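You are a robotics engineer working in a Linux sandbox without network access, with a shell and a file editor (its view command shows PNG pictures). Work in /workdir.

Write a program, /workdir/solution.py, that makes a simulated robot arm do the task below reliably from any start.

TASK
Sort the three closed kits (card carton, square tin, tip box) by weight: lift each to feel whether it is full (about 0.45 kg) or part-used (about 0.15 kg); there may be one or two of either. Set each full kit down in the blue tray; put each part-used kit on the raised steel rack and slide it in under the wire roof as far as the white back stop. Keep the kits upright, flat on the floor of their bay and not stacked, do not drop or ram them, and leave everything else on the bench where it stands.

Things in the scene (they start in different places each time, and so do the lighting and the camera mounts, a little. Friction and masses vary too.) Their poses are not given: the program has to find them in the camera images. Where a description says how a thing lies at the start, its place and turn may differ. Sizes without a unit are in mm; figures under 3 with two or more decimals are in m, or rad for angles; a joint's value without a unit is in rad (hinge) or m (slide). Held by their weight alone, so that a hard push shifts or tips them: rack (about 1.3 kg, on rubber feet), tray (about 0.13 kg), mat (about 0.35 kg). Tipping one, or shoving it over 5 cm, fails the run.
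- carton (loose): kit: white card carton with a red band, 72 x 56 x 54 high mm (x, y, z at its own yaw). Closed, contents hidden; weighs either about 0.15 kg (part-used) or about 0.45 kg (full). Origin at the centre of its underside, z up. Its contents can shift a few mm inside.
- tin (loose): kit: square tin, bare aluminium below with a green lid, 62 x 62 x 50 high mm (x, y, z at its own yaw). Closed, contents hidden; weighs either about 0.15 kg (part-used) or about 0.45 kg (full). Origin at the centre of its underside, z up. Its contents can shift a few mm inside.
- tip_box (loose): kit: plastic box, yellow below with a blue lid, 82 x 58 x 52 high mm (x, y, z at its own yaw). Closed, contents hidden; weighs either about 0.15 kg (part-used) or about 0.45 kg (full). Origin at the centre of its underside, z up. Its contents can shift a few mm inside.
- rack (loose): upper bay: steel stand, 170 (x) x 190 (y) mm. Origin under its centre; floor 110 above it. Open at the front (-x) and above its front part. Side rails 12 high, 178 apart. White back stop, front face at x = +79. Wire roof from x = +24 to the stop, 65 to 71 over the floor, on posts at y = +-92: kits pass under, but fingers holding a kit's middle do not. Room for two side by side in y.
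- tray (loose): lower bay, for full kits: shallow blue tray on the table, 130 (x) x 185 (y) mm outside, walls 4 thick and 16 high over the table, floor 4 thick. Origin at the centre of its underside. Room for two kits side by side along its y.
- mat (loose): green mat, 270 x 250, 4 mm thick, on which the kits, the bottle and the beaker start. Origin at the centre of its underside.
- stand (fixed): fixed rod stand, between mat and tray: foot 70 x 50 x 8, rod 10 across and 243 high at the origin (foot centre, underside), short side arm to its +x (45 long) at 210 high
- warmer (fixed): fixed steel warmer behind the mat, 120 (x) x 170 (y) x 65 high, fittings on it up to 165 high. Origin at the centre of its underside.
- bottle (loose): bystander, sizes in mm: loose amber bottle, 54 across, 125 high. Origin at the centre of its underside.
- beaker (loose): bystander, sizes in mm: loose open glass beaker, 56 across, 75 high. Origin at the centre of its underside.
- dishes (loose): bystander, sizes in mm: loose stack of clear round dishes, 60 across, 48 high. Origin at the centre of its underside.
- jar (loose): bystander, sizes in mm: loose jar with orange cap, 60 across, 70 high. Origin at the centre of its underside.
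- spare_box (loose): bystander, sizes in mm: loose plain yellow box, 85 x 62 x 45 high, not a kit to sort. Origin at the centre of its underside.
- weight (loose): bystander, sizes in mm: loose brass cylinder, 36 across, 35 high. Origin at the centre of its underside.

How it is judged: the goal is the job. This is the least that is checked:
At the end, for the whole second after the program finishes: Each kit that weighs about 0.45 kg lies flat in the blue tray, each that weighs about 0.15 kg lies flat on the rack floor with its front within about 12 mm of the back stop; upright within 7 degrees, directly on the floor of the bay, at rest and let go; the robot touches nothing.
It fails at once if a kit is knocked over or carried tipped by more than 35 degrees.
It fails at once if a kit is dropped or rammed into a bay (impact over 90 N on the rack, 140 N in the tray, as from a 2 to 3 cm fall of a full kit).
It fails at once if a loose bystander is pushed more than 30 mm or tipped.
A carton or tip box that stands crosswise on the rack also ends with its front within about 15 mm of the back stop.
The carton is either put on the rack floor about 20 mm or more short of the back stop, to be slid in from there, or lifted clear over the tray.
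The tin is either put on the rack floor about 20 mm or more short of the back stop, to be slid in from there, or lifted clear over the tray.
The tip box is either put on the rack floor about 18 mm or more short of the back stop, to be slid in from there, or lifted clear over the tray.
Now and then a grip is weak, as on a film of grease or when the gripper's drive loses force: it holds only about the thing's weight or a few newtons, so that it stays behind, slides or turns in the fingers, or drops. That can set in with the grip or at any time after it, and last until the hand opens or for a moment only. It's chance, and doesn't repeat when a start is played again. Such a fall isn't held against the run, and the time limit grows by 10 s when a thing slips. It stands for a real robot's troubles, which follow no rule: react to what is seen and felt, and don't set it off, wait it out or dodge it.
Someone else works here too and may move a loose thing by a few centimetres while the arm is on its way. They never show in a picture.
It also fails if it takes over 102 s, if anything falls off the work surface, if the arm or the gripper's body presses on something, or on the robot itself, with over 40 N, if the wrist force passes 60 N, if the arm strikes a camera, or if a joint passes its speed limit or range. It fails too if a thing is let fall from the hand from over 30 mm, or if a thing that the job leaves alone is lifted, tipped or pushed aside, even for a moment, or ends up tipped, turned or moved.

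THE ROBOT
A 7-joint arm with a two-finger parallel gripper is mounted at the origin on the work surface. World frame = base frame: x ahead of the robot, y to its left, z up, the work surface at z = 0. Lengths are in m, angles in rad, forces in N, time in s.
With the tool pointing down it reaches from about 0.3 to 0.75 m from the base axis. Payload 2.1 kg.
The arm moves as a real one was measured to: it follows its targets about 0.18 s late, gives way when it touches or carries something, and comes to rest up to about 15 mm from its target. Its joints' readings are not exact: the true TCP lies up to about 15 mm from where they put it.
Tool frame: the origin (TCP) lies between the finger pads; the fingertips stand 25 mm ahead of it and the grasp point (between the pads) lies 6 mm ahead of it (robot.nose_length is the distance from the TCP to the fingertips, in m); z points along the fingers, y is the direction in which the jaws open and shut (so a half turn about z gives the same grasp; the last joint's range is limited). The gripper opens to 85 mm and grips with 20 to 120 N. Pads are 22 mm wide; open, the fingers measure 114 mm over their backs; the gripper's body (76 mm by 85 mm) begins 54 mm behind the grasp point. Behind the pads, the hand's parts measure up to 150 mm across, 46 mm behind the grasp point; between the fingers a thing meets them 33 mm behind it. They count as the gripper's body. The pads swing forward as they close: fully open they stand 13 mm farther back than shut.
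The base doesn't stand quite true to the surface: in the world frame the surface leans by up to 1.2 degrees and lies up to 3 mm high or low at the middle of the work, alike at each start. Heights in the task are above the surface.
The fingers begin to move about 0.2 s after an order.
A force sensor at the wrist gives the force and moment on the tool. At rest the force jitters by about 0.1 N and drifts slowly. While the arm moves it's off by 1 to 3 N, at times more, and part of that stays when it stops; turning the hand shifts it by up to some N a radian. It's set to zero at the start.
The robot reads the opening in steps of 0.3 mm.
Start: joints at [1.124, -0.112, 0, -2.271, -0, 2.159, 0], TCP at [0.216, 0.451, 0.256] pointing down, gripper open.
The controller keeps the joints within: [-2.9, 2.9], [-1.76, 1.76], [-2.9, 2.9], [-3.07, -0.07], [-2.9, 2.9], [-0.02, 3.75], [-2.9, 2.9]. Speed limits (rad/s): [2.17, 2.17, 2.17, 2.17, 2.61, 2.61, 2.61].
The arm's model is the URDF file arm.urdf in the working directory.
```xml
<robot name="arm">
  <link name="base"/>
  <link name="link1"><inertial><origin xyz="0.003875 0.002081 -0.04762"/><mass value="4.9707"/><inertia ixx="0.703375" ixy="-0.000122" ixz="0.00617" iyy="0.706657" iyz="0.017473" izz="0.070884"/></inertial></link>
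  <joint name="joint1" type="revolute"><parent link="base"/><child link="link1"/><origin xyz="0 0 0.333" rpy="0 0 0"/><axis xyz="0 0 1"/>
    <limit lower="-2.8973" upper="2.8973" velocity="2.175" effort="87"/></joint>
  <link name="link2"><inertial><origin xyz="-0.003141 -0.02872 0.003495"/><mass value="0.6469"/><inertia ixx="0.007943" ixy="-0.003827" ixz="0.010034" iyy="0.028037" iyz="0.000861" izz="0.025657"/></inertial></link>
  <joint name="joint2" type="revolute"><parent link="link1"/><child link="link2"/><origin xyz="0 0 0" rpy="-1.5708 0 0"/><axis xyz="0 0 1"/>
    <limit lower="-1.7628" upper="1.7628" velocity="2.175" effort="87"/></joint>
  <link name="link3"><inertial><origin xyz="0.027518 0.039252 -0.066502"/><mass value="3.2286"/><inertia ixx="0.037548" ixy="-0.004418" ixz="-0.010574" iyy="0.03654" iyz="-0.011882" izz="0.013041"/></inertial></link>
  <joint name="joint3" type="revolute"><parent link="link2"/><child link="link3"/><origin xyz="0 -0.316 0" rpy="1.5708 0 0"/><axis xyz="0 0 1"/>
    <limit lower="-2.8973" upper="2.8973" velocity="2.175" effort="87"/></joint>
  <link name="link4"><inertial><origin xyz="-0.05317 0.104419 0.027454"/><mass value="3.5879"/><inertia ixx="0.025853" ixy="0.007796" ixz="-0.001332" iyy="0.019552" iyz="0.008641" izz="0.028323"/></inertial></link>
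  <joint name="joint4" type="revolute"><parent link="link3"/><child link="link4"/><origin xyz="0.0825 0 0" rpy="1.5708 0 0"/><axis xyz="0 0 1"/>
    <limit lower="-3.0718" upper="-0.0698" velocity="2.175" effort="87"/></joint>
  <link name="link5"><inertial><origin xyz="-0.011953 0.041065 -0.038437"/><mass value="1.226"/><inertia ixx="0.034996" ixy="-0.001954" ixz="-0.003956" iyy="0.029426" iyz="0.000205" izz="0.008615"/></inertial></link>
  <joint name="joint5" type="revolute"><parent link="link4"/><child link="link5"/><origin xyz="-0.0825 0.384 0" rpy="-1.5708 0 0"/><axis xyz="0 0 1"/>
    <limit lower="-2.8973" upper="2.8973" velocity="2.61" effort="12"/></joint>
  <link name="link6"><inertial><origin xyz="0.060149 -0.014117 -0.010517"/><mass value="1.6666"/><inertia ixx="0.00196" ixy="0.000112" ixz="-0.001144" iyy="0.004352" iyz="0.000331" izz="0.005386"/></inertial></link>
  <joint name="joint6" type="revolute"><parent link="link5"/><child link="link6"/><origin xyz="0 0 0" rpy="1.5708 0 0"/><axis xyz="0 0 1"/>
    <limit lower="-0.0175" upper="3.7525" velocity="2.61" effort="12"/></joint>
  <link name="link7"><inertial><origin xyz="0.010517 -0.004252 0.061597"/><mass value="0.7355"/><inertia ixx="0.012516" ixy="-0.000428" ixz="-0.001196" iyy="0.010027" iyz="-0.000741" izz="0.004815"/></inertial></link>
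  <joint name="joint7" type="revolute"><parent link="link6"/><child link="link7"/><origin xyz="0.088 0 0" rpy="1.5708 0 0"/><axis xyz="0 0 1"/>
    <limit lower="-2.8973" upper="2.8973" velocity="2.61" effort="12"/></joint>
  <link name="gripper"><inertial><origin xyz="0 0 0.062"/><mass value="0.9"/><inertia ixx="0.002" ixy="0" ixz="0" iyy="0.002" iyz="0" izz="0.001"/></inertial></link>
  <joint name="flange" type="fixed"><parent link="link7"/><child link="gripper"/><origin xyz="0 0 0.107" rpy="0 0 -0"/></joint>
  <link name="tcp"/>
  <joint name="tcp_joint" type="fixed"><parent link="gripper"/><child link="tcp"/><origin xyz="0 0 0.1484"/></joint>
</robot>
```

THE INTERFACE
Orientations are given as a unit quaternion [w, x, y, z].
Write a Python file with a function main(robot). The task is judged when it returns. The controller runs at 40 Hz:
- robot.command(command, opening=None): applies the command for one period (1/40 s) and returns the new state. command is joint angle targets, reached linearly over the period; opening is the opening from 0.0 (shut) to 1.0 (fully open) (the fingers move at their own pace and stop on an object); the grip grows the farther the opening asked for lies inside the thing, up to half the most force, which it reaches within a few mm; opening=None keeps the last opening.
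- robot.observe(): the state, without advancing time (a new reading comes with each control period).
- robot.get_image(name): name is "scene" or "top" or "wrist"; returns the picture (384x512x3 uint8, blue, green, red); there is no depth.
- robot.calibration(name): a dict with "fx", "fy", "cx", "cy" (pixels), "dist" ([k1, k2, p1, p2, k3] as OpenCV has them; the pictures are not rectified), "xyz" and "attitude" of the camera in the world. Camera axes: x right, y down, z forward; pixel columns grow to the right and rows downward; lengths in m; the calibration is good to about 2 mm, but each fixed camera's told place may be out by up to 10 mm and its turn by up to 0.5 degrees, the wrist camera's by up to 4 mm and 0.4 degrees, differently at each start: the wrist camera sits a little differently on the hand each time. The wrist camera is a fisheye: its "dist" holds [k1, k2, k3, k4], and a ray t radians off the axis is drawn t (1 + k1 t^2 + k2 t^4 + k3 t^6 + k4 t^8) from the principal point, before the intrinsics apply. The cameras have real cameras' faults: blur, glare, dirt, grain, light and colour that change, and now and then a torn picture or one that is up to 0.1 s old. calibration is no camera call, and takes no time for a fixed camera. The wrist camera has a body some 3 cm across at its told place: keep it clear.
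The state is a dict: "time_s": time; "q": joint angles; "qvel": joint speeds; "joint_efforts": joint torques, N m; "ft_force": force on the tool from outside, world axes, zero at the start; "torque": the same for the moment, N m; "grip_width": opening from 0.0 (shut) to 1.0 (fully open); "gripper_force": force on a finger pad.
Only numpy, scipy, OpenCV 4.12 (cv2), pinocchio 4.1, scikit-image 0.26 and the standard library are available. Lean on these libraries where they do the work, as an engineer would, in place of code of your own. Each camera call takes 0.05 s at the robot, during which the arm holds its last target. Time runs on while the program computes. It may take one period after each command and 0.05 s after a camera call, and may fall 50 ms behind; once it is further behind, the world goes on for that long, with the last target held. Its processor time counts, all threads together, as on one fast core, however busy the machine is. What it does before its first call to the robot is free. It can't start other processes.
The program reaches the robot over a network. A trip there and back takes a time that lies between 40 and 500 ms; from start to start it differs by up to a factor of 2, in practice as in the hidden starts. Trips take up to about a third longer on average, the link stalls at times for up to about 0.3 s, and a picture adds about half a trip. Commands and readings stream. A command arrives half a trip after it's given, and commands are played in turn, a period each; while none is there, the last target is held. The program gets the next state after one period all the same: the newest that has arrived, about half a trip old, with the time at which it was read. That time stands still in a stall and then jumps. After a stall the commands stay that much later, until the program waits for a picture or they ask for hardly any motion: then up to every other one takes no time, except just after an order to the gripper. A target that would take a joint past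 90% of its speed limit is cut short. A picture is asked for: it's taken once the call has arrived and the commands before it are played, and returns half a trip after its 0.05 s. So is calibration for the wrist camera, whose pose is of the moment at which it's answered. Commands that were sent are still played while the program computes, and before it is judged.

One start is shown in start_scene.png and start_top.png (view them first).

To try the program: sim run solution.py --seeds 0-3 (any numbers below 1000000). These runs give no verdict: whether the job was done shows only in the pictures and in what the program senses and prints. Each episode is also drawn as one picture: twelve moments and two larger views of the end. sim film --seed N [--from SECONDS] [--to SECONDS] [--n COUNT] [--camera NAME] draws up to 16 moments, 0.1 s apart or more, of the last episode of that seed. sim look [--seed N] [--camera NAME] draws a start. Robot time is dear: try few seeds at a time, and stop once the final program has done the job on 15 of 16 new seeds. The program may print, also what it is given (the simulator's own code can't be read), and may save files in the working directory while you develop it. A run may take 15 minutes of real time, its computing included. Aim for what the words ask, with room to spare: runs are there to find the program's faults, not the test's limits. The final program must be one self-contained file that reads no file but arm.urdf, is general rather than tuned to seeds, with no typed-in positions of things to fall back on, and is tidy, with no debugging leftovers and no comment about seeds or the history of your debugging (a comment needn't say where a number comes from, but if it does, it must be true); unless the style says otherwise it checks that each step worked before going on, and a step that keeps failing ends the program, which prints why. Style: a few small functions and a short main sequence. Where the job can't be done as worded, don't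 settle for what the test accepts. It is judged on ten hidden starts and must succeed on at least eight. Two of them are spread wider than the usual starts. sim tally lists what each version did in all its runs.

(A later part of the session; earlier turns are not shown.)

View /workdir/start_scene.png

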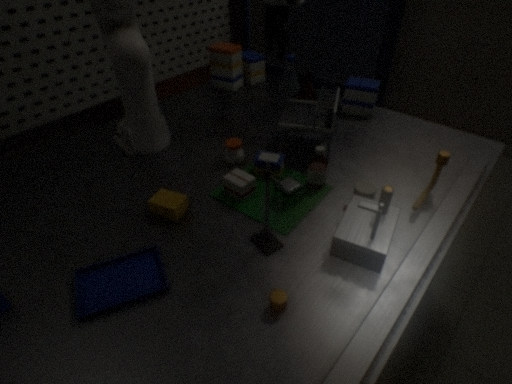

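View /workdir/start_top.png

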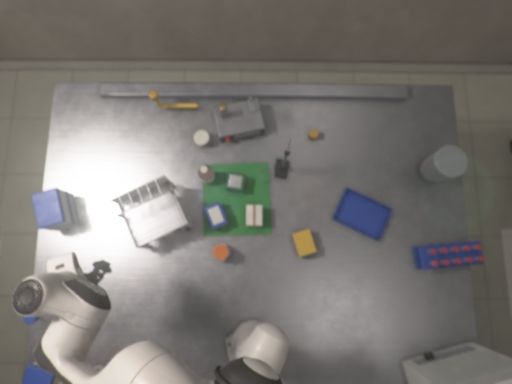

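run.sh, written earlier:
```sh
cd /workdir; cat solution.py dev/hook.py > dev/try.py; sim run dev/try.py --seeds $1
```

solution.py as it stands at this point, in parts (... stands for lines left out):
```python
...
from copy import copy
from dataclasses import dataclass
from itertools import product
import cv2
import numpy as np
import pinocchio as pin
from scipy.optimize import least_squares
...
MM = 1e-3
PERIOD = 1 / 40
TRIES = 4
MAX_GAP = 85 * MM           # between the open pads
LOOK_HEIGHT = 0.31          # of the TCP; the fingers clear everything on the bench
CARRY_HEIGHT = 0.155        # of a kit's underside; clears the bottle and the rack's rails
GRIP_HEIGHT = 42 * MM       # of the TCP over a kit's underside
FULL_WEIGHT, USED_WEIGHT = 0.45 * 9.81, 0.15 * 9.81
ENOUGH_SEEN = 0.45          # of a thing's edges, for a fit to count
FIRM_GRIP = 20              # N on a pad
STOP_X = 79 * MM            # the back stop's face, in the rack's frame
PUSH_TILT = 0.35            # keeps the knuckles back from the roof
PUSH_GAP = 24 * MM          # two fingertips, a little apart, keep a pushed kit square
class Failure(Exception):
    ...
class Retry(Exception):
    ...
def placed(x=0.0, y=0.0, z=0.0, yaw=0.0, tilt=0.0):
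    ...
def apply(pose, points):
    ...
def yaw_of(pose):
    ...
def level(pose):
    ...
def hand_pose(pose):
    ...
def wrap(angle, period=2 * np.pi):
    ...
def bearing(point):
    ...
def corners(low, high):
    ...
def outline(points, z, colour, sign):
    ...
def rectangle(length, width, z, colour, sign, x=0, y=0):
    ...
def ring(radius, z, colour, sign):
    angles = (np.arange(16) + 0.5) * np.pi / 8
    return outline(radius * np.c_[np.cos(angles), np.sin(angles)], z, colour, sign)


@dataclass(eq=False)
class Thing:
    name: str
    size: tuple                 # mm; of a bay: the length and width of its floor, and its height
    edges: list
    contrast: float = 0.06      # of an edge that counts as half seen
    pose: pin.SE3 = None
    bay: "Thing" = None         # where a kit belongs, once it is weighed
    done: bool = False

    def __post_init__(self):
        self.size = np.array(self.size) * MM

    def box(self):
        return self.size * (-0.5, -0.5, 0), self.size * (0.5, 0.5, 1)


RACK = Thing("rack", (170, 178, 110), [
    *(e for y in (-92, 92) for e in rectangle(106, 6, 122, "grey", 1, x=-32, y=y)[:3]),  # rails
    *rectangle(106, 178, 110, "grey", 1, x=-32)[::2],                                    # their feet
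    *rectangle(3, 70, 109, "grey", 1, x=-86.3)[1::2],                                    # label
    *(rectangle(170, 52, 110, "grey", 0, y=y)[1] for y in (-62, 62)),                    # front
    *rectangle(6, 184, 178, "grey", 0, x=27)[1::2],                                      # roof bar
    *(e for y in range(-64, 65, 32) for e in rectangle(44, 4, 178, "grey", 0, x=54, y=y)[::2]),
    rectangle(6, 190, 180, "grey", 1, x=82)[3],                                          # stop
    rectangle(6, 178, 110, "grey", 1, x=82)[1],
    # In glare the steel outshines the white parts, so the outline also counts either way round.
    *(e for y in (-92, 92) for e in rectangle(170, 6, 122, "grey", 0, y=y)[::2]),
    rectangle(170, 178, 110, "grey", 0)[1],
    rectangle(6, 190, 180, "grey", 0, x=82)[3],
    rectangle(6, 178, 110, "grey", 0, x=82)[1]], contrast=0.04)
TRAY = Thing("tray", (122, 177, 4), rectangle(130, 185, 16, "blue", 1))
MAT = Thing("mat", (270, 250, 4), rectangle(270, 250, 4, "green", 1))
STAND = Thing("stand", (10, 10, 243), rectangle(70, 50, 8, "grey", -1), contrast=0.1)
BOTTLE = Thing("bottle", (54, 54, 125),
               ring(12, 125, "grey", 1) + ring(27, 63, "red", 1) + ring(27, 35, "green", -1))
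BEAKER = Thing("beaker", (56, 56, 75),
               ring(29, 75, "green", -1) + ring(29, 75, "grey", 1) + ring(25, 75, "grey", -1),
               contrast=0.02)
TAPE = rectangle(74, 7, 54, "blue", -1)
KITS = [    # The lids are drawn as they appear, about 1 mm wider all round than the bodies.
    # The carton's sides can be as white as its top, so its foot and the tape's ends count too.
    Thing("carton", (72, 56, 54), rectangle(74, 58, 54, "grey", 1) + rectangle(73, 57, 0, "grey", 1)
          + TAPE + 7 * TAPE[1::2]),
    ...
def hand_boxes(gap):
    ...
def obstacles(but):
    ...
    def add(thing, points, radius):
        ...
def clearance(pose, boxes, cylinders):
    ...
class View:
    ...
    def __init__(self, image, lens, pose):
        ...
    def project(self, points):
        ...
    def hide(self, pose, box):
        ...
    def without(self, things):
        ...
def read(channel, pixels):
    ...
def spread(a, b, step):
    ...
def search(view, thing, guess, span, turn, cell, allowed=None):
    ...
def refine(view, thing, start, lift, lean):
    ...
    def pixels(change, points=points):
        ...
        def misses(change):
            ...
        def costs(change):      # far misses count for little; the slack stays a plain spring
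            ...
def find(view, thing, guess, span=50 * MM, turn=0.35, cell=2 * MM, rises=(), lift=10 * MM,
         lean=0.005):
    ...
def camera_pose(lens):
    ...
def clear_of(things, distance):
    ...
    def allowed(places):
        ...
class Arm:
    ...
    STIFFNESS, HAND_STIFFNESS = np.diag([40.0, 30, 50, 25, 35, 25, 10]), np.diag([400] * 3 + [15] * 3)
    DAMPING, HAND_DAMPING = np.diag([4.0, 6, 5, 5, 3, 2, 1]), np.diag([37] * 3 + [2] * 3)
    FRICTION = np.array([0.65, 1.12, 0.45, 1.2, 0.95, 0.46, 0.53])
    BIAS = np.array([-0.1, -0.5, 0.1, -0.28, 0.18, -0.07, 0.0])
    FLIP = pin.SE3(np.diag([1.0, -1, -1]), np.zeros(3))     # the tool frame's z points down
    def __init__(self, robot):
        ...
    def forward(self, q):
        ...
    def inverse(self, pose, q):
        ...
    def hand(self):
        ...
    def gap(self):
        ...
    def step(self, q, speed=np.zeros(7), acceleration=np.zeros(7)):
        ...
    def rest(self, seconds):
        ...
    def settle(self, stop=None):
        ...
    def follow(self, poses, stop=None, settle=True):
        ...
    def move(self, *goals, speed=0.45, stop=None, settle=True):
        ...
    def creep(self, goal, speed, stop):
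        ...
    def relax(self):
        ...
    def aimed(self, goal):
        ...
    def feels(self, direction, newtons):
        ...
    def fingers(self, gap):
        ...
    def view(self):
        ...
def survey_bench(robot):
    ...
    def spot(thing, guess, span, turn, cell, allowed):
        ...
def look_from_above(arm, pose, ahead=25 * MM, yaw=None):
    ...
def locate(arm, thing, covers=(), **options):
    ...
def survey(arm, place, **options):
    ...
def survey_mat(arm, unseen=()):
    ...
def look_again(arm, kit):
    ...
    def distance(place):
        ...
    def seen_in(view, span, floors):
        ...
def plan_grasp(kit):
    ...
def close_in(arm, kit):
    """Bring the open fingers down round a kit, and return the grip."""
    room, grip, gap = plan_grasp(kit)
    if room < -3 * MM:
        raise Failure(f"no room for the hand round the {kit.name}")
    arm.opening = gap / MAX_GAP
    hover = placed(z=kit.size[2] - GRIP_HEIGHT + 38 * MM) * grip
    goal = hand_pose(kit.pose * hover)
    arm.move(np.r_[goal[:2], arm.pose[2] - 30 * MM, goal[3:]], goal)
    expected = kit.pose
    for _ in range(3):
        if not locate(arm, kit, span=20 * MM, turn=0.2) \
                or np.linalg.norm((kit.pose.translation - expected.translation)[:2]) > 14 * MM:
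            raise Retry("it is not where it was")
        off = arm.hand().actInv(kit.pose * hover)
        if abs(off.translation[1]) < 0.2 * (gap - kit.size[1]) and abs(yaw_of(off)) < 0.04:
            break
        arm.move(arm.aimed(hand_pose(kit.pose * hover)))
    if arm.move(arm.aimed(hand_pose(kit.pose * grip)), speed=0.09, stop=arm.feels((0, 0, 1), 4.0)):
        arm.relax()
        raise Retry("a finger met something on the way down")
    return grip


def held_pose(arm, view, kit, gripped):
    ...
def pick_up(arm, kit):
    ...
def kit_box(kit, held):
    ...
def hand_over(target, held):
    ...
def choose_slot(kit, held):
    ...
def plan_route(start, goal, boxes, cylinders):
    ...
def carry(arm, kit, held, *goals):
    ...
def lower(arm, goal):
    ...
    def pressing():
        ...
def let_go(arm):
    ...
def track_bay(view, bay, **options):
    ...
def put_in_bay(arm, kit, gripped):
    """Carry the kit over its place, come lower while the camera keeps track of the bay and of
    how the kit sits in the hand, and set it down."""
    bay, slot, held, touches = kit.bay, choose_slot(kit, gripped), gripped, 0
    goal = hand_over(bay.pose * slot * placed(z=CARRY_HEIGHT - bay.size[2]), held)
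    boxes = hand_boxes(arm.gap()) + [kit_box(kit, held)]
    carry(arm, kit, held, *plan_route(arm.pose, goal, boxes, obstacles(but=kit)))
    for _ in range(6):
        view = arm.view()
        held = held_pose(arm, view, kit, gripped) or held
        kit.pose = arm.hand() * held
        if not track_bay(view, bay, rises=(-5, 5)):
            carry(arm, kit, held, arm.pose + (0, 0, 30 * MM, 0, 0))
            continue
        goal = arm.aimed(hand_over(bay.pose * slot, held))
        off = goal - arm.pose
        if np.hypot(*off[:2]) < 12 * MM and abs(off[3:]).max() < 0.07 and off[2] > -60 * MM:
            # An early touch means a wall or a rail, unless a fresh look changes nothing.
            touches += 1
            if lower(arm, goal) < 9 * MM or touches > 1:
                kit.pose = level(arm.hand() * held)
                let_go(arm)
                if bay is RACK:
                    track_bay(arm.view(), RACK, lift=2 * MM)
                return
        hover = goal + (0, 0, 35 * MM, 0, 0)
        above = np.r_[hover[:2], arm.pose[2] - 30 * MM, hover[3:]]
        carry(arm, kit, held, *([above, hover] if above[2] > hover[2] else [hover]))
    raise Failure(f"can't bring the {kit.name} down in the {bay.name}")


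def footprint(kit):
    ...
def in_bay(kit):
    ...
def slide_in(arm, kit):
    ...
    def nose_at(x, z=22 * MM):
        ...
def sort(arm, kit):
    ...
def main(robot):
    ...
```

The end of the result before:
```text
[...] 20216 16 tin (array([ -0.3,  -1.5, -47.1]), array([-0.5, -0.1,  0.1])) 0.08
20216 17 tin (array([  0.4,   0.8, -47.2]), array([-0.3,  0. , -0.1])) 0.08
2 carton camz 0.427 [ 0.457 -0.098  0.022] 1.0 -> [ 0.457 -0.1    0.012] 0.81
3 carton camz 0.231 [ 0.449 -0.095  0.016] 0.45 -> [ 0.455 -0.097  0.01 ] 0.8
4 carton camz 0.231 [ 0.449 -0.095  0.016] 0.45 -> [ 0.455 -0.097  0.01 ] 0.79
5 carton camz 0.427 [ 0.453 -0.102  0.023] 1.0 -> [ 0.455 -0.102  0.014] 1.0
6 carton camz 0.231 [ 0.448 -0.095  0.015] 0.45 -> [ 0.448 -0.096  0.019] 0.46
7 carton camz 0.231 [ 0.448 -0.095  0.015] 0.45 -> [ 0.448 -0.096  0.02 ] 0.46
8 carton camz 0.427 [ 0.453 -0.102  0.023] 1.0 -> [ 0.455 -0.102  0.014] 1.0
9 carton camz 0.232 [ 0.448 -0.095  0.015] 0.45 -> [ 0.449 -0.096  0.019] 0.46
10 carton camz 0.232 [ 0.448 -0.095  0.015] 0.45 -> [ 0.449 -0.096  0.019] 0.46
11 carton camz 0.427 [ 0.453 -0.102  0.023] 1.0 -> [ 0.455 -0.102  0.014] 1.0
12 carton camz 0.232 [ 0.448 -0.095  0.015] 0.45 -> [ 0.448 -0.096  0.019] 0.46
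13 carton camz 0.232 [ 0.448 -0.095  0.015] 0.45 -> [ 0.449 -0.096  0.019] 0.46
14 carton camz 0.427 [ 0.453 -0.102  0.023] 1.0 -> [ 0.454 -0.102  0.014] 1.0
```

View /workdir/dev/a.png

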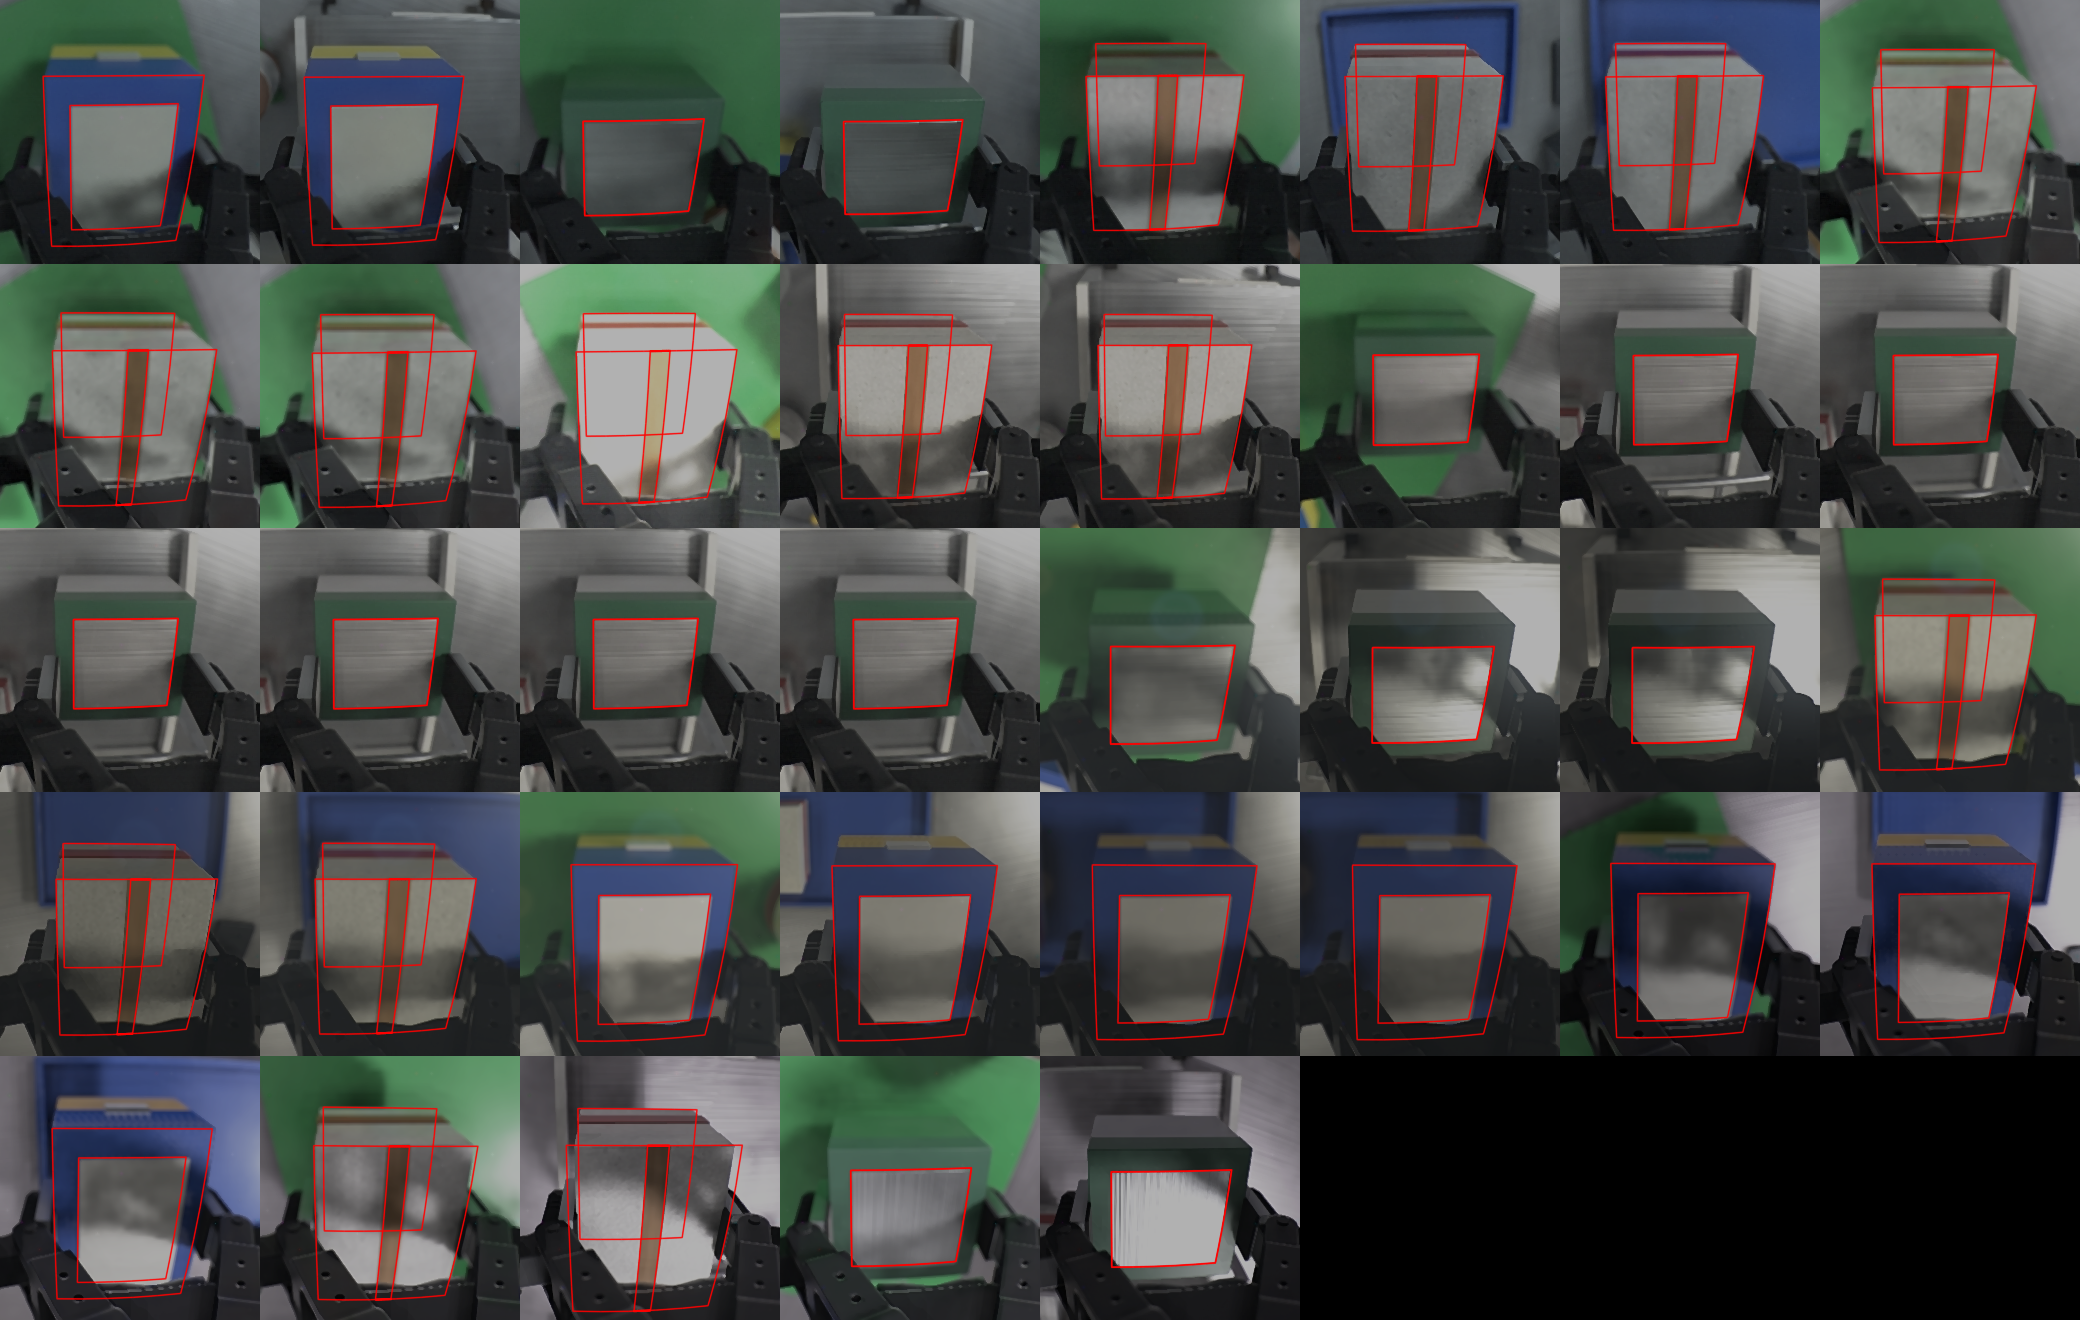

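```bash
cd /workdir; python - <<'E'
s=open('solution.py').read()
s=s.replace('''          + TAPE + 7 * TAPE[1::2]),''','''          + rectangle(74, 58, 54, "grey", 0)[::2] + TAPE + 7 * TAPE[1::2]),''')
s=s.replace('''        held = held_pose(arm, view, kit, gripped) or held
''','''        seen = held_pose(arm, view, kit, gripped) or held
        if seen.translation[2] < gripped.translation[2] - 7 * MM or seen.rotation[2, 2] < np.cos(0.1):
            held = seen
''')
s=s.replace("locate(arm, kit, span=20 * MM, turn=0.2)","locate(arm, kit, span=20 * MM, turn=0.2, rises=(-6, 6))")
open('solution.py','w').write(s)
E
bash dev/run.sh 0,4,5,6,7,8
```

```text
seed 0: ran (62.64 s, 2.32 s of it while the program computed)
  peaks (forces smoothed over 0.04 s; joint_speed as a share of its limit): {'wrist_N': 8.52, 'joint_speed': 0.63}
  printed:
      6.0 grasp carton room 57 gap 80 [0. 0.]
      11.2 held ([-0.6, 2.8, -46.1], [0.2, 1.2, 0.6])
    carton: 0.19 kg, goes to the rack
      14.6 held ([1.3, -0.1, -47.1], [-0.1, -0.5, 0.4])
      16.6 touch 2.0 F 3.4
      23.7 carton footprint [[6, -76, 109], [78, -19, 163]]
      25.8 grasp tin room 48 gap 85 [0. 0.]
      32.2 held ([-1.4, -0.8, -45.5], [-0.6, -0.0, -0.1])
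    tin: 0.19 kg, goes to the rack
      34.9 held ([-0.3, -0.1, -47.1], [-0.8, -0.1, -0.3])
      36.9 touch 0.6 F 2.9
      44.2 tin footprint [[16, 17, 110], [78, 80, 160]]
      46.2 grasp tip box room 14 gap 70 [12.  0.]
      52.0 held ([-10.2, -0.2, -44.0], [-0.8, -0.9, -0.5])
    tip box: 0.49 kg, goes to the tray
      55.6 held ([-10.2, 0.7, -44.9], [-0.2, -0.2, -0.3])
      57.1 held ([-10.3, 0.7, -45.1], [0.0, -0.3, -0.5])
      58.9 touch 5.1 F 3.5
      61.0 tip box footprint [[-42, -80, 5], [42, -20, 57]]
    all three kits are sorted
    REC 20473_24795 t 60.9583
seed 4: ran (59.13 s, 2.61 s of it while the program computed)
  peaks (forces smoothed over 0.04 s; joint_speed as a share of its limit): {'wrist_N': 10.08, 'joint_speed': 0.65}
  printed:
      5.9 grasp carton room 39 gap 80 [0. 0.]
      12.0 held ([-0.8, 1.2, -43.8], [-0.4, 0.9, 0.7])
    carton: 0.47 kg, goes to the tray
      15.4 held ([-0.1, 0.4, -43.1], [0.0, -0.2, 0.4])
      17.1 held ([-0.2, 0.3, -43.2], [-0.0, -0.1, 0.3])
      18.8 touch -0.8 F 0.0
      20.9 carton footprint [[-36, -77, 5], [36, -21, 59]]
      22.5 grasp tip box room 81 gap 82 [0. 0.]
      27.6 held ([1.0, -0.3, -43.8], [-0.1, -1.1, 0.3])
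    tip box: 0.13 kg, goes to the rack
      31.3 held ([1.5, 0.6, -51.6], [0.2, -0.6, 0.3])
      33.0 touch -0.9 F 2.5
      40.5 tip box footprint [[-4, -77, 109], [78, -19, 161]]
      42.8 grasp tin room 29 gap 85 [0. 0.]
      48.5 held ([-0.1, 0.2, -43.5], [0.2, -0.1, -0.1])
    tin: 0.43 kg, goes to the tray
      52.1 held ([1.0, 0.9, -50.3], [0.5, -0.1, 0.2])
      53.6 held ([0.5, 0.4, -49.7], [0.1, -0.1, 0.4])
      55.2 touch 3.2 F 2.9
      57.2 tin footprint [[-39, 14, 4], [24, 76, 54]]
    all three kits are sorted
    REC 20469_24796 t 57.2417
seed 5: ran (62.36 s, 2.84 s of it while the program computed)
  peaks (forces smoothed over 0.04 s; joint_speed as a share of its limit): {'wrist_N': 8.34, 'joint_speed': 0.66}
  printed:
      5.5 grasp tin room 45 gap 85 [0. 0.]
      10.4 held ([1.6, 2.3, -44.4], [-0.2, -0.1, 0.5])
    tin: 0.17 kg, goes to the rack
      13.9 held ([1.6, -0.2, -43.9], [-0.5, -0.0, -0.3])
      15.9 touch -1.4 F 5.4
      23.4 tin footprint [[15, -77, 110], [77, -15, 160]]
      25.6 grasp carton room 37 gap 80 [0. 0.]
      30.8 held ([0.5, 0.0, -44.2], [-0.2, 0.7, -0.1])
    carton: 0.18 kg, goes to the rack
      34.1 held ([1.0, 0.2, -44.1], [0.2, 0.4, 0.1])
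      36.1 touch -1.3 F -0.3
      43.5 carton footprint [[4, 20, 110], [78, 77, 164]]
      45.9 grasp tip box room 11 gap 70 [0. 0.]
      51.3 held ([1.7, -0.6, -42.5], [-0.3, -1.1, -0.3])
    tip box: 0.49 kg, goes to the tray
      55.3 held ([2.4, 0.7, -44.1], [-0.0, -0.8, -0.1])
      56.8 held ([1.2, 0.5, -43.0], [0.1, -0.4, -0.1])
      58.4 touch 3.2 F -4.0
      60.5 tip box footprint [[-42, -77, 4], [40, -19, 56]]
    all three kits are sorted
    REC 20469_24797 t 60.5083
seed 6: ran (58.29 s, 2.52 s of it while the program computed)
  peaks (forces smoothed over 0.04 s; joint_speed as a share of its limit): {'wrist_N': 9.33, 'joint_speed': 0.63}
  printed:
      6.4 grasp tin room 45 gap 85 [0. 0.]
      12.0 held ([2.1, 2.2, -47.0], [-0.4, -0.0, -0.0])
    tin: 0.52 kg, goes to the tray
      14.9 held ([1.8, 0.6, -45.7], [-0.3, -0.0, 0.1])
      16.4 held ([1.1, 0.3, -44.9], [-0.4, -0.1, 0.1])
      18.2 touch -0.4 F 0.8
      20.4 tin footprint [[-33, -78, 4], [29, -16, 54]]
      22.2 grasp carton room 65 gap 80 [0. 0.]
      27.4 held ([0.1, 0.4, -44.5], [-0.2, 0.3, 0.6])
    carton: 0.54 kg, goes to the tray
      30.6 held ([0.7, 0.1, -44.1], [0.1, -0.5, -0.2])
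      32.2 held ([0.2, 0.2, -44.2], [0.0, 0.1, 0.1])
      34.0 touch -3.6 F 0.3
      36.1 carton footprint [[-30, 20, 4], [42, 76, 58]]
      37.9 grasp tip box room 9 gap 70 [-12.   0.]
      42.9 held ([10.7, -0.4, -42.9], [-0.1, -0.5, 0.3])
    tip box: 0.16 kg, goes to the rack
      47.2 held ([12.3, 0.8, -46.3], [0.1, 0.1, 0.6])
      49.2 touch 2.8 F 3.5
      56.1 tip box footprint [[-5, -77, 109], [78, -19, 161]]
    all three kits are sorted
    REC 20469_24798 t 56.1333
seed 7: ran (17.66 s, 1.11 s of it while the program computed)
  peaks (forces smoothed over 0.04 s; joint_speed as a share of its limit): {'wrist_N': 8.49, 'joint_speed': 0.45}
  printed:
      5.1 grasp tip box room 37 gap 82 [0. 0.]
      10.8 held ([-4.7, 0.0, -45.4], [0.0, -0.6, -0.1])
    tip box: 0.17 kg, goes to the rack
      13.4 held ([1.8, 0.7, -45.2], [0.5, -0.3, 0.4])
      15.5 touch -2.7 F 6.6
    stopped: the hand can't reach [0.303 0.202 0.165 0.172 0.333]
    REC 20506_30228 t 15.95
seed 8: ran (58.88 s, 2.58 s of it while the program computed)
  peaks (forces smoothed over 0.04 s; joint_speed as a share of its limit): {'wrist_N': 9.29, 'joint_speed': 0.63}; upsets: ['rack was moved 16 mm at 47.0 s']
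  printed:
      6.0 grasp tin room 53 gap 85 [0. 0.]
      10.9 held ([0.9, -0.4, -44.4], [-0.1, 0.1, 89.5])
    tin: 0.54 kg, goes to the tray
      14.4 held ([1.4, 0.3, -44.9], [0.0, 0.0, 89.3])
      16.0 held ([0.7, 0.1, -44.2], [-0.0, 0.0, 89.2])
      17.6 touch 1.4 F 0.6
      19.8 tin footprint [[-32, -78, 4], [30, -16, 54]]
      22.2 grasp carton room 79 gap 80 [0. 0.]
      27.3 held ([0.5, -0.2, -44.0], [-0.3, 0.5, 0.3])
    carton: 0.48 kg, goes to the tray
      31.0 held ([1.1, 0.3, -43.8], [0.1, -0.1, 0.1])
      32.6 held ([0.9, 0.4, -43.7], [0.0, -0.0, 0.4])
      34.4 touch -2.7 F 0.9
      36.5 carton footprint [[-29, 20, 4], [43, 77, 59]]
      38.9 grasp tip box room 4 gap 70 [0. 0.]
      43.8 held ([0.4, -0.5, -43.0], [-0.5, -0.7, -0.4])
    tip box: 0.15 kg, goes to the rack
      47.4 held ([1.3, 0.8, -43.9], [-0.2, -0.9, -0.1])
      48.4 held ([1.2, 0.3, -43.5], [-0.5, -0.9, -0.3])
      50.2 touch -0.9 F 2.4
      57.1 tip box footprint [[-6, -78, 109], [78, -17, 161]]
    all three kits are sorted
    REC 20567_30246 t 57.1083
seed 0 drawn, picture: /workdir/pics/film_17_0.png
seed 4 drawn, picture: /workdir/pics/film_17_4.png
seed 5 drawn, picture: /workdir/pics/film_17_5.png
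seed 6 drawn, picture: /workdir/pics/film_17_6.png
seed 7 drawn, picture: /workdir/pics/film_17_7.png
seed 8 drawn, picture: /workdir/pics/film_17_8.png
6 run
```

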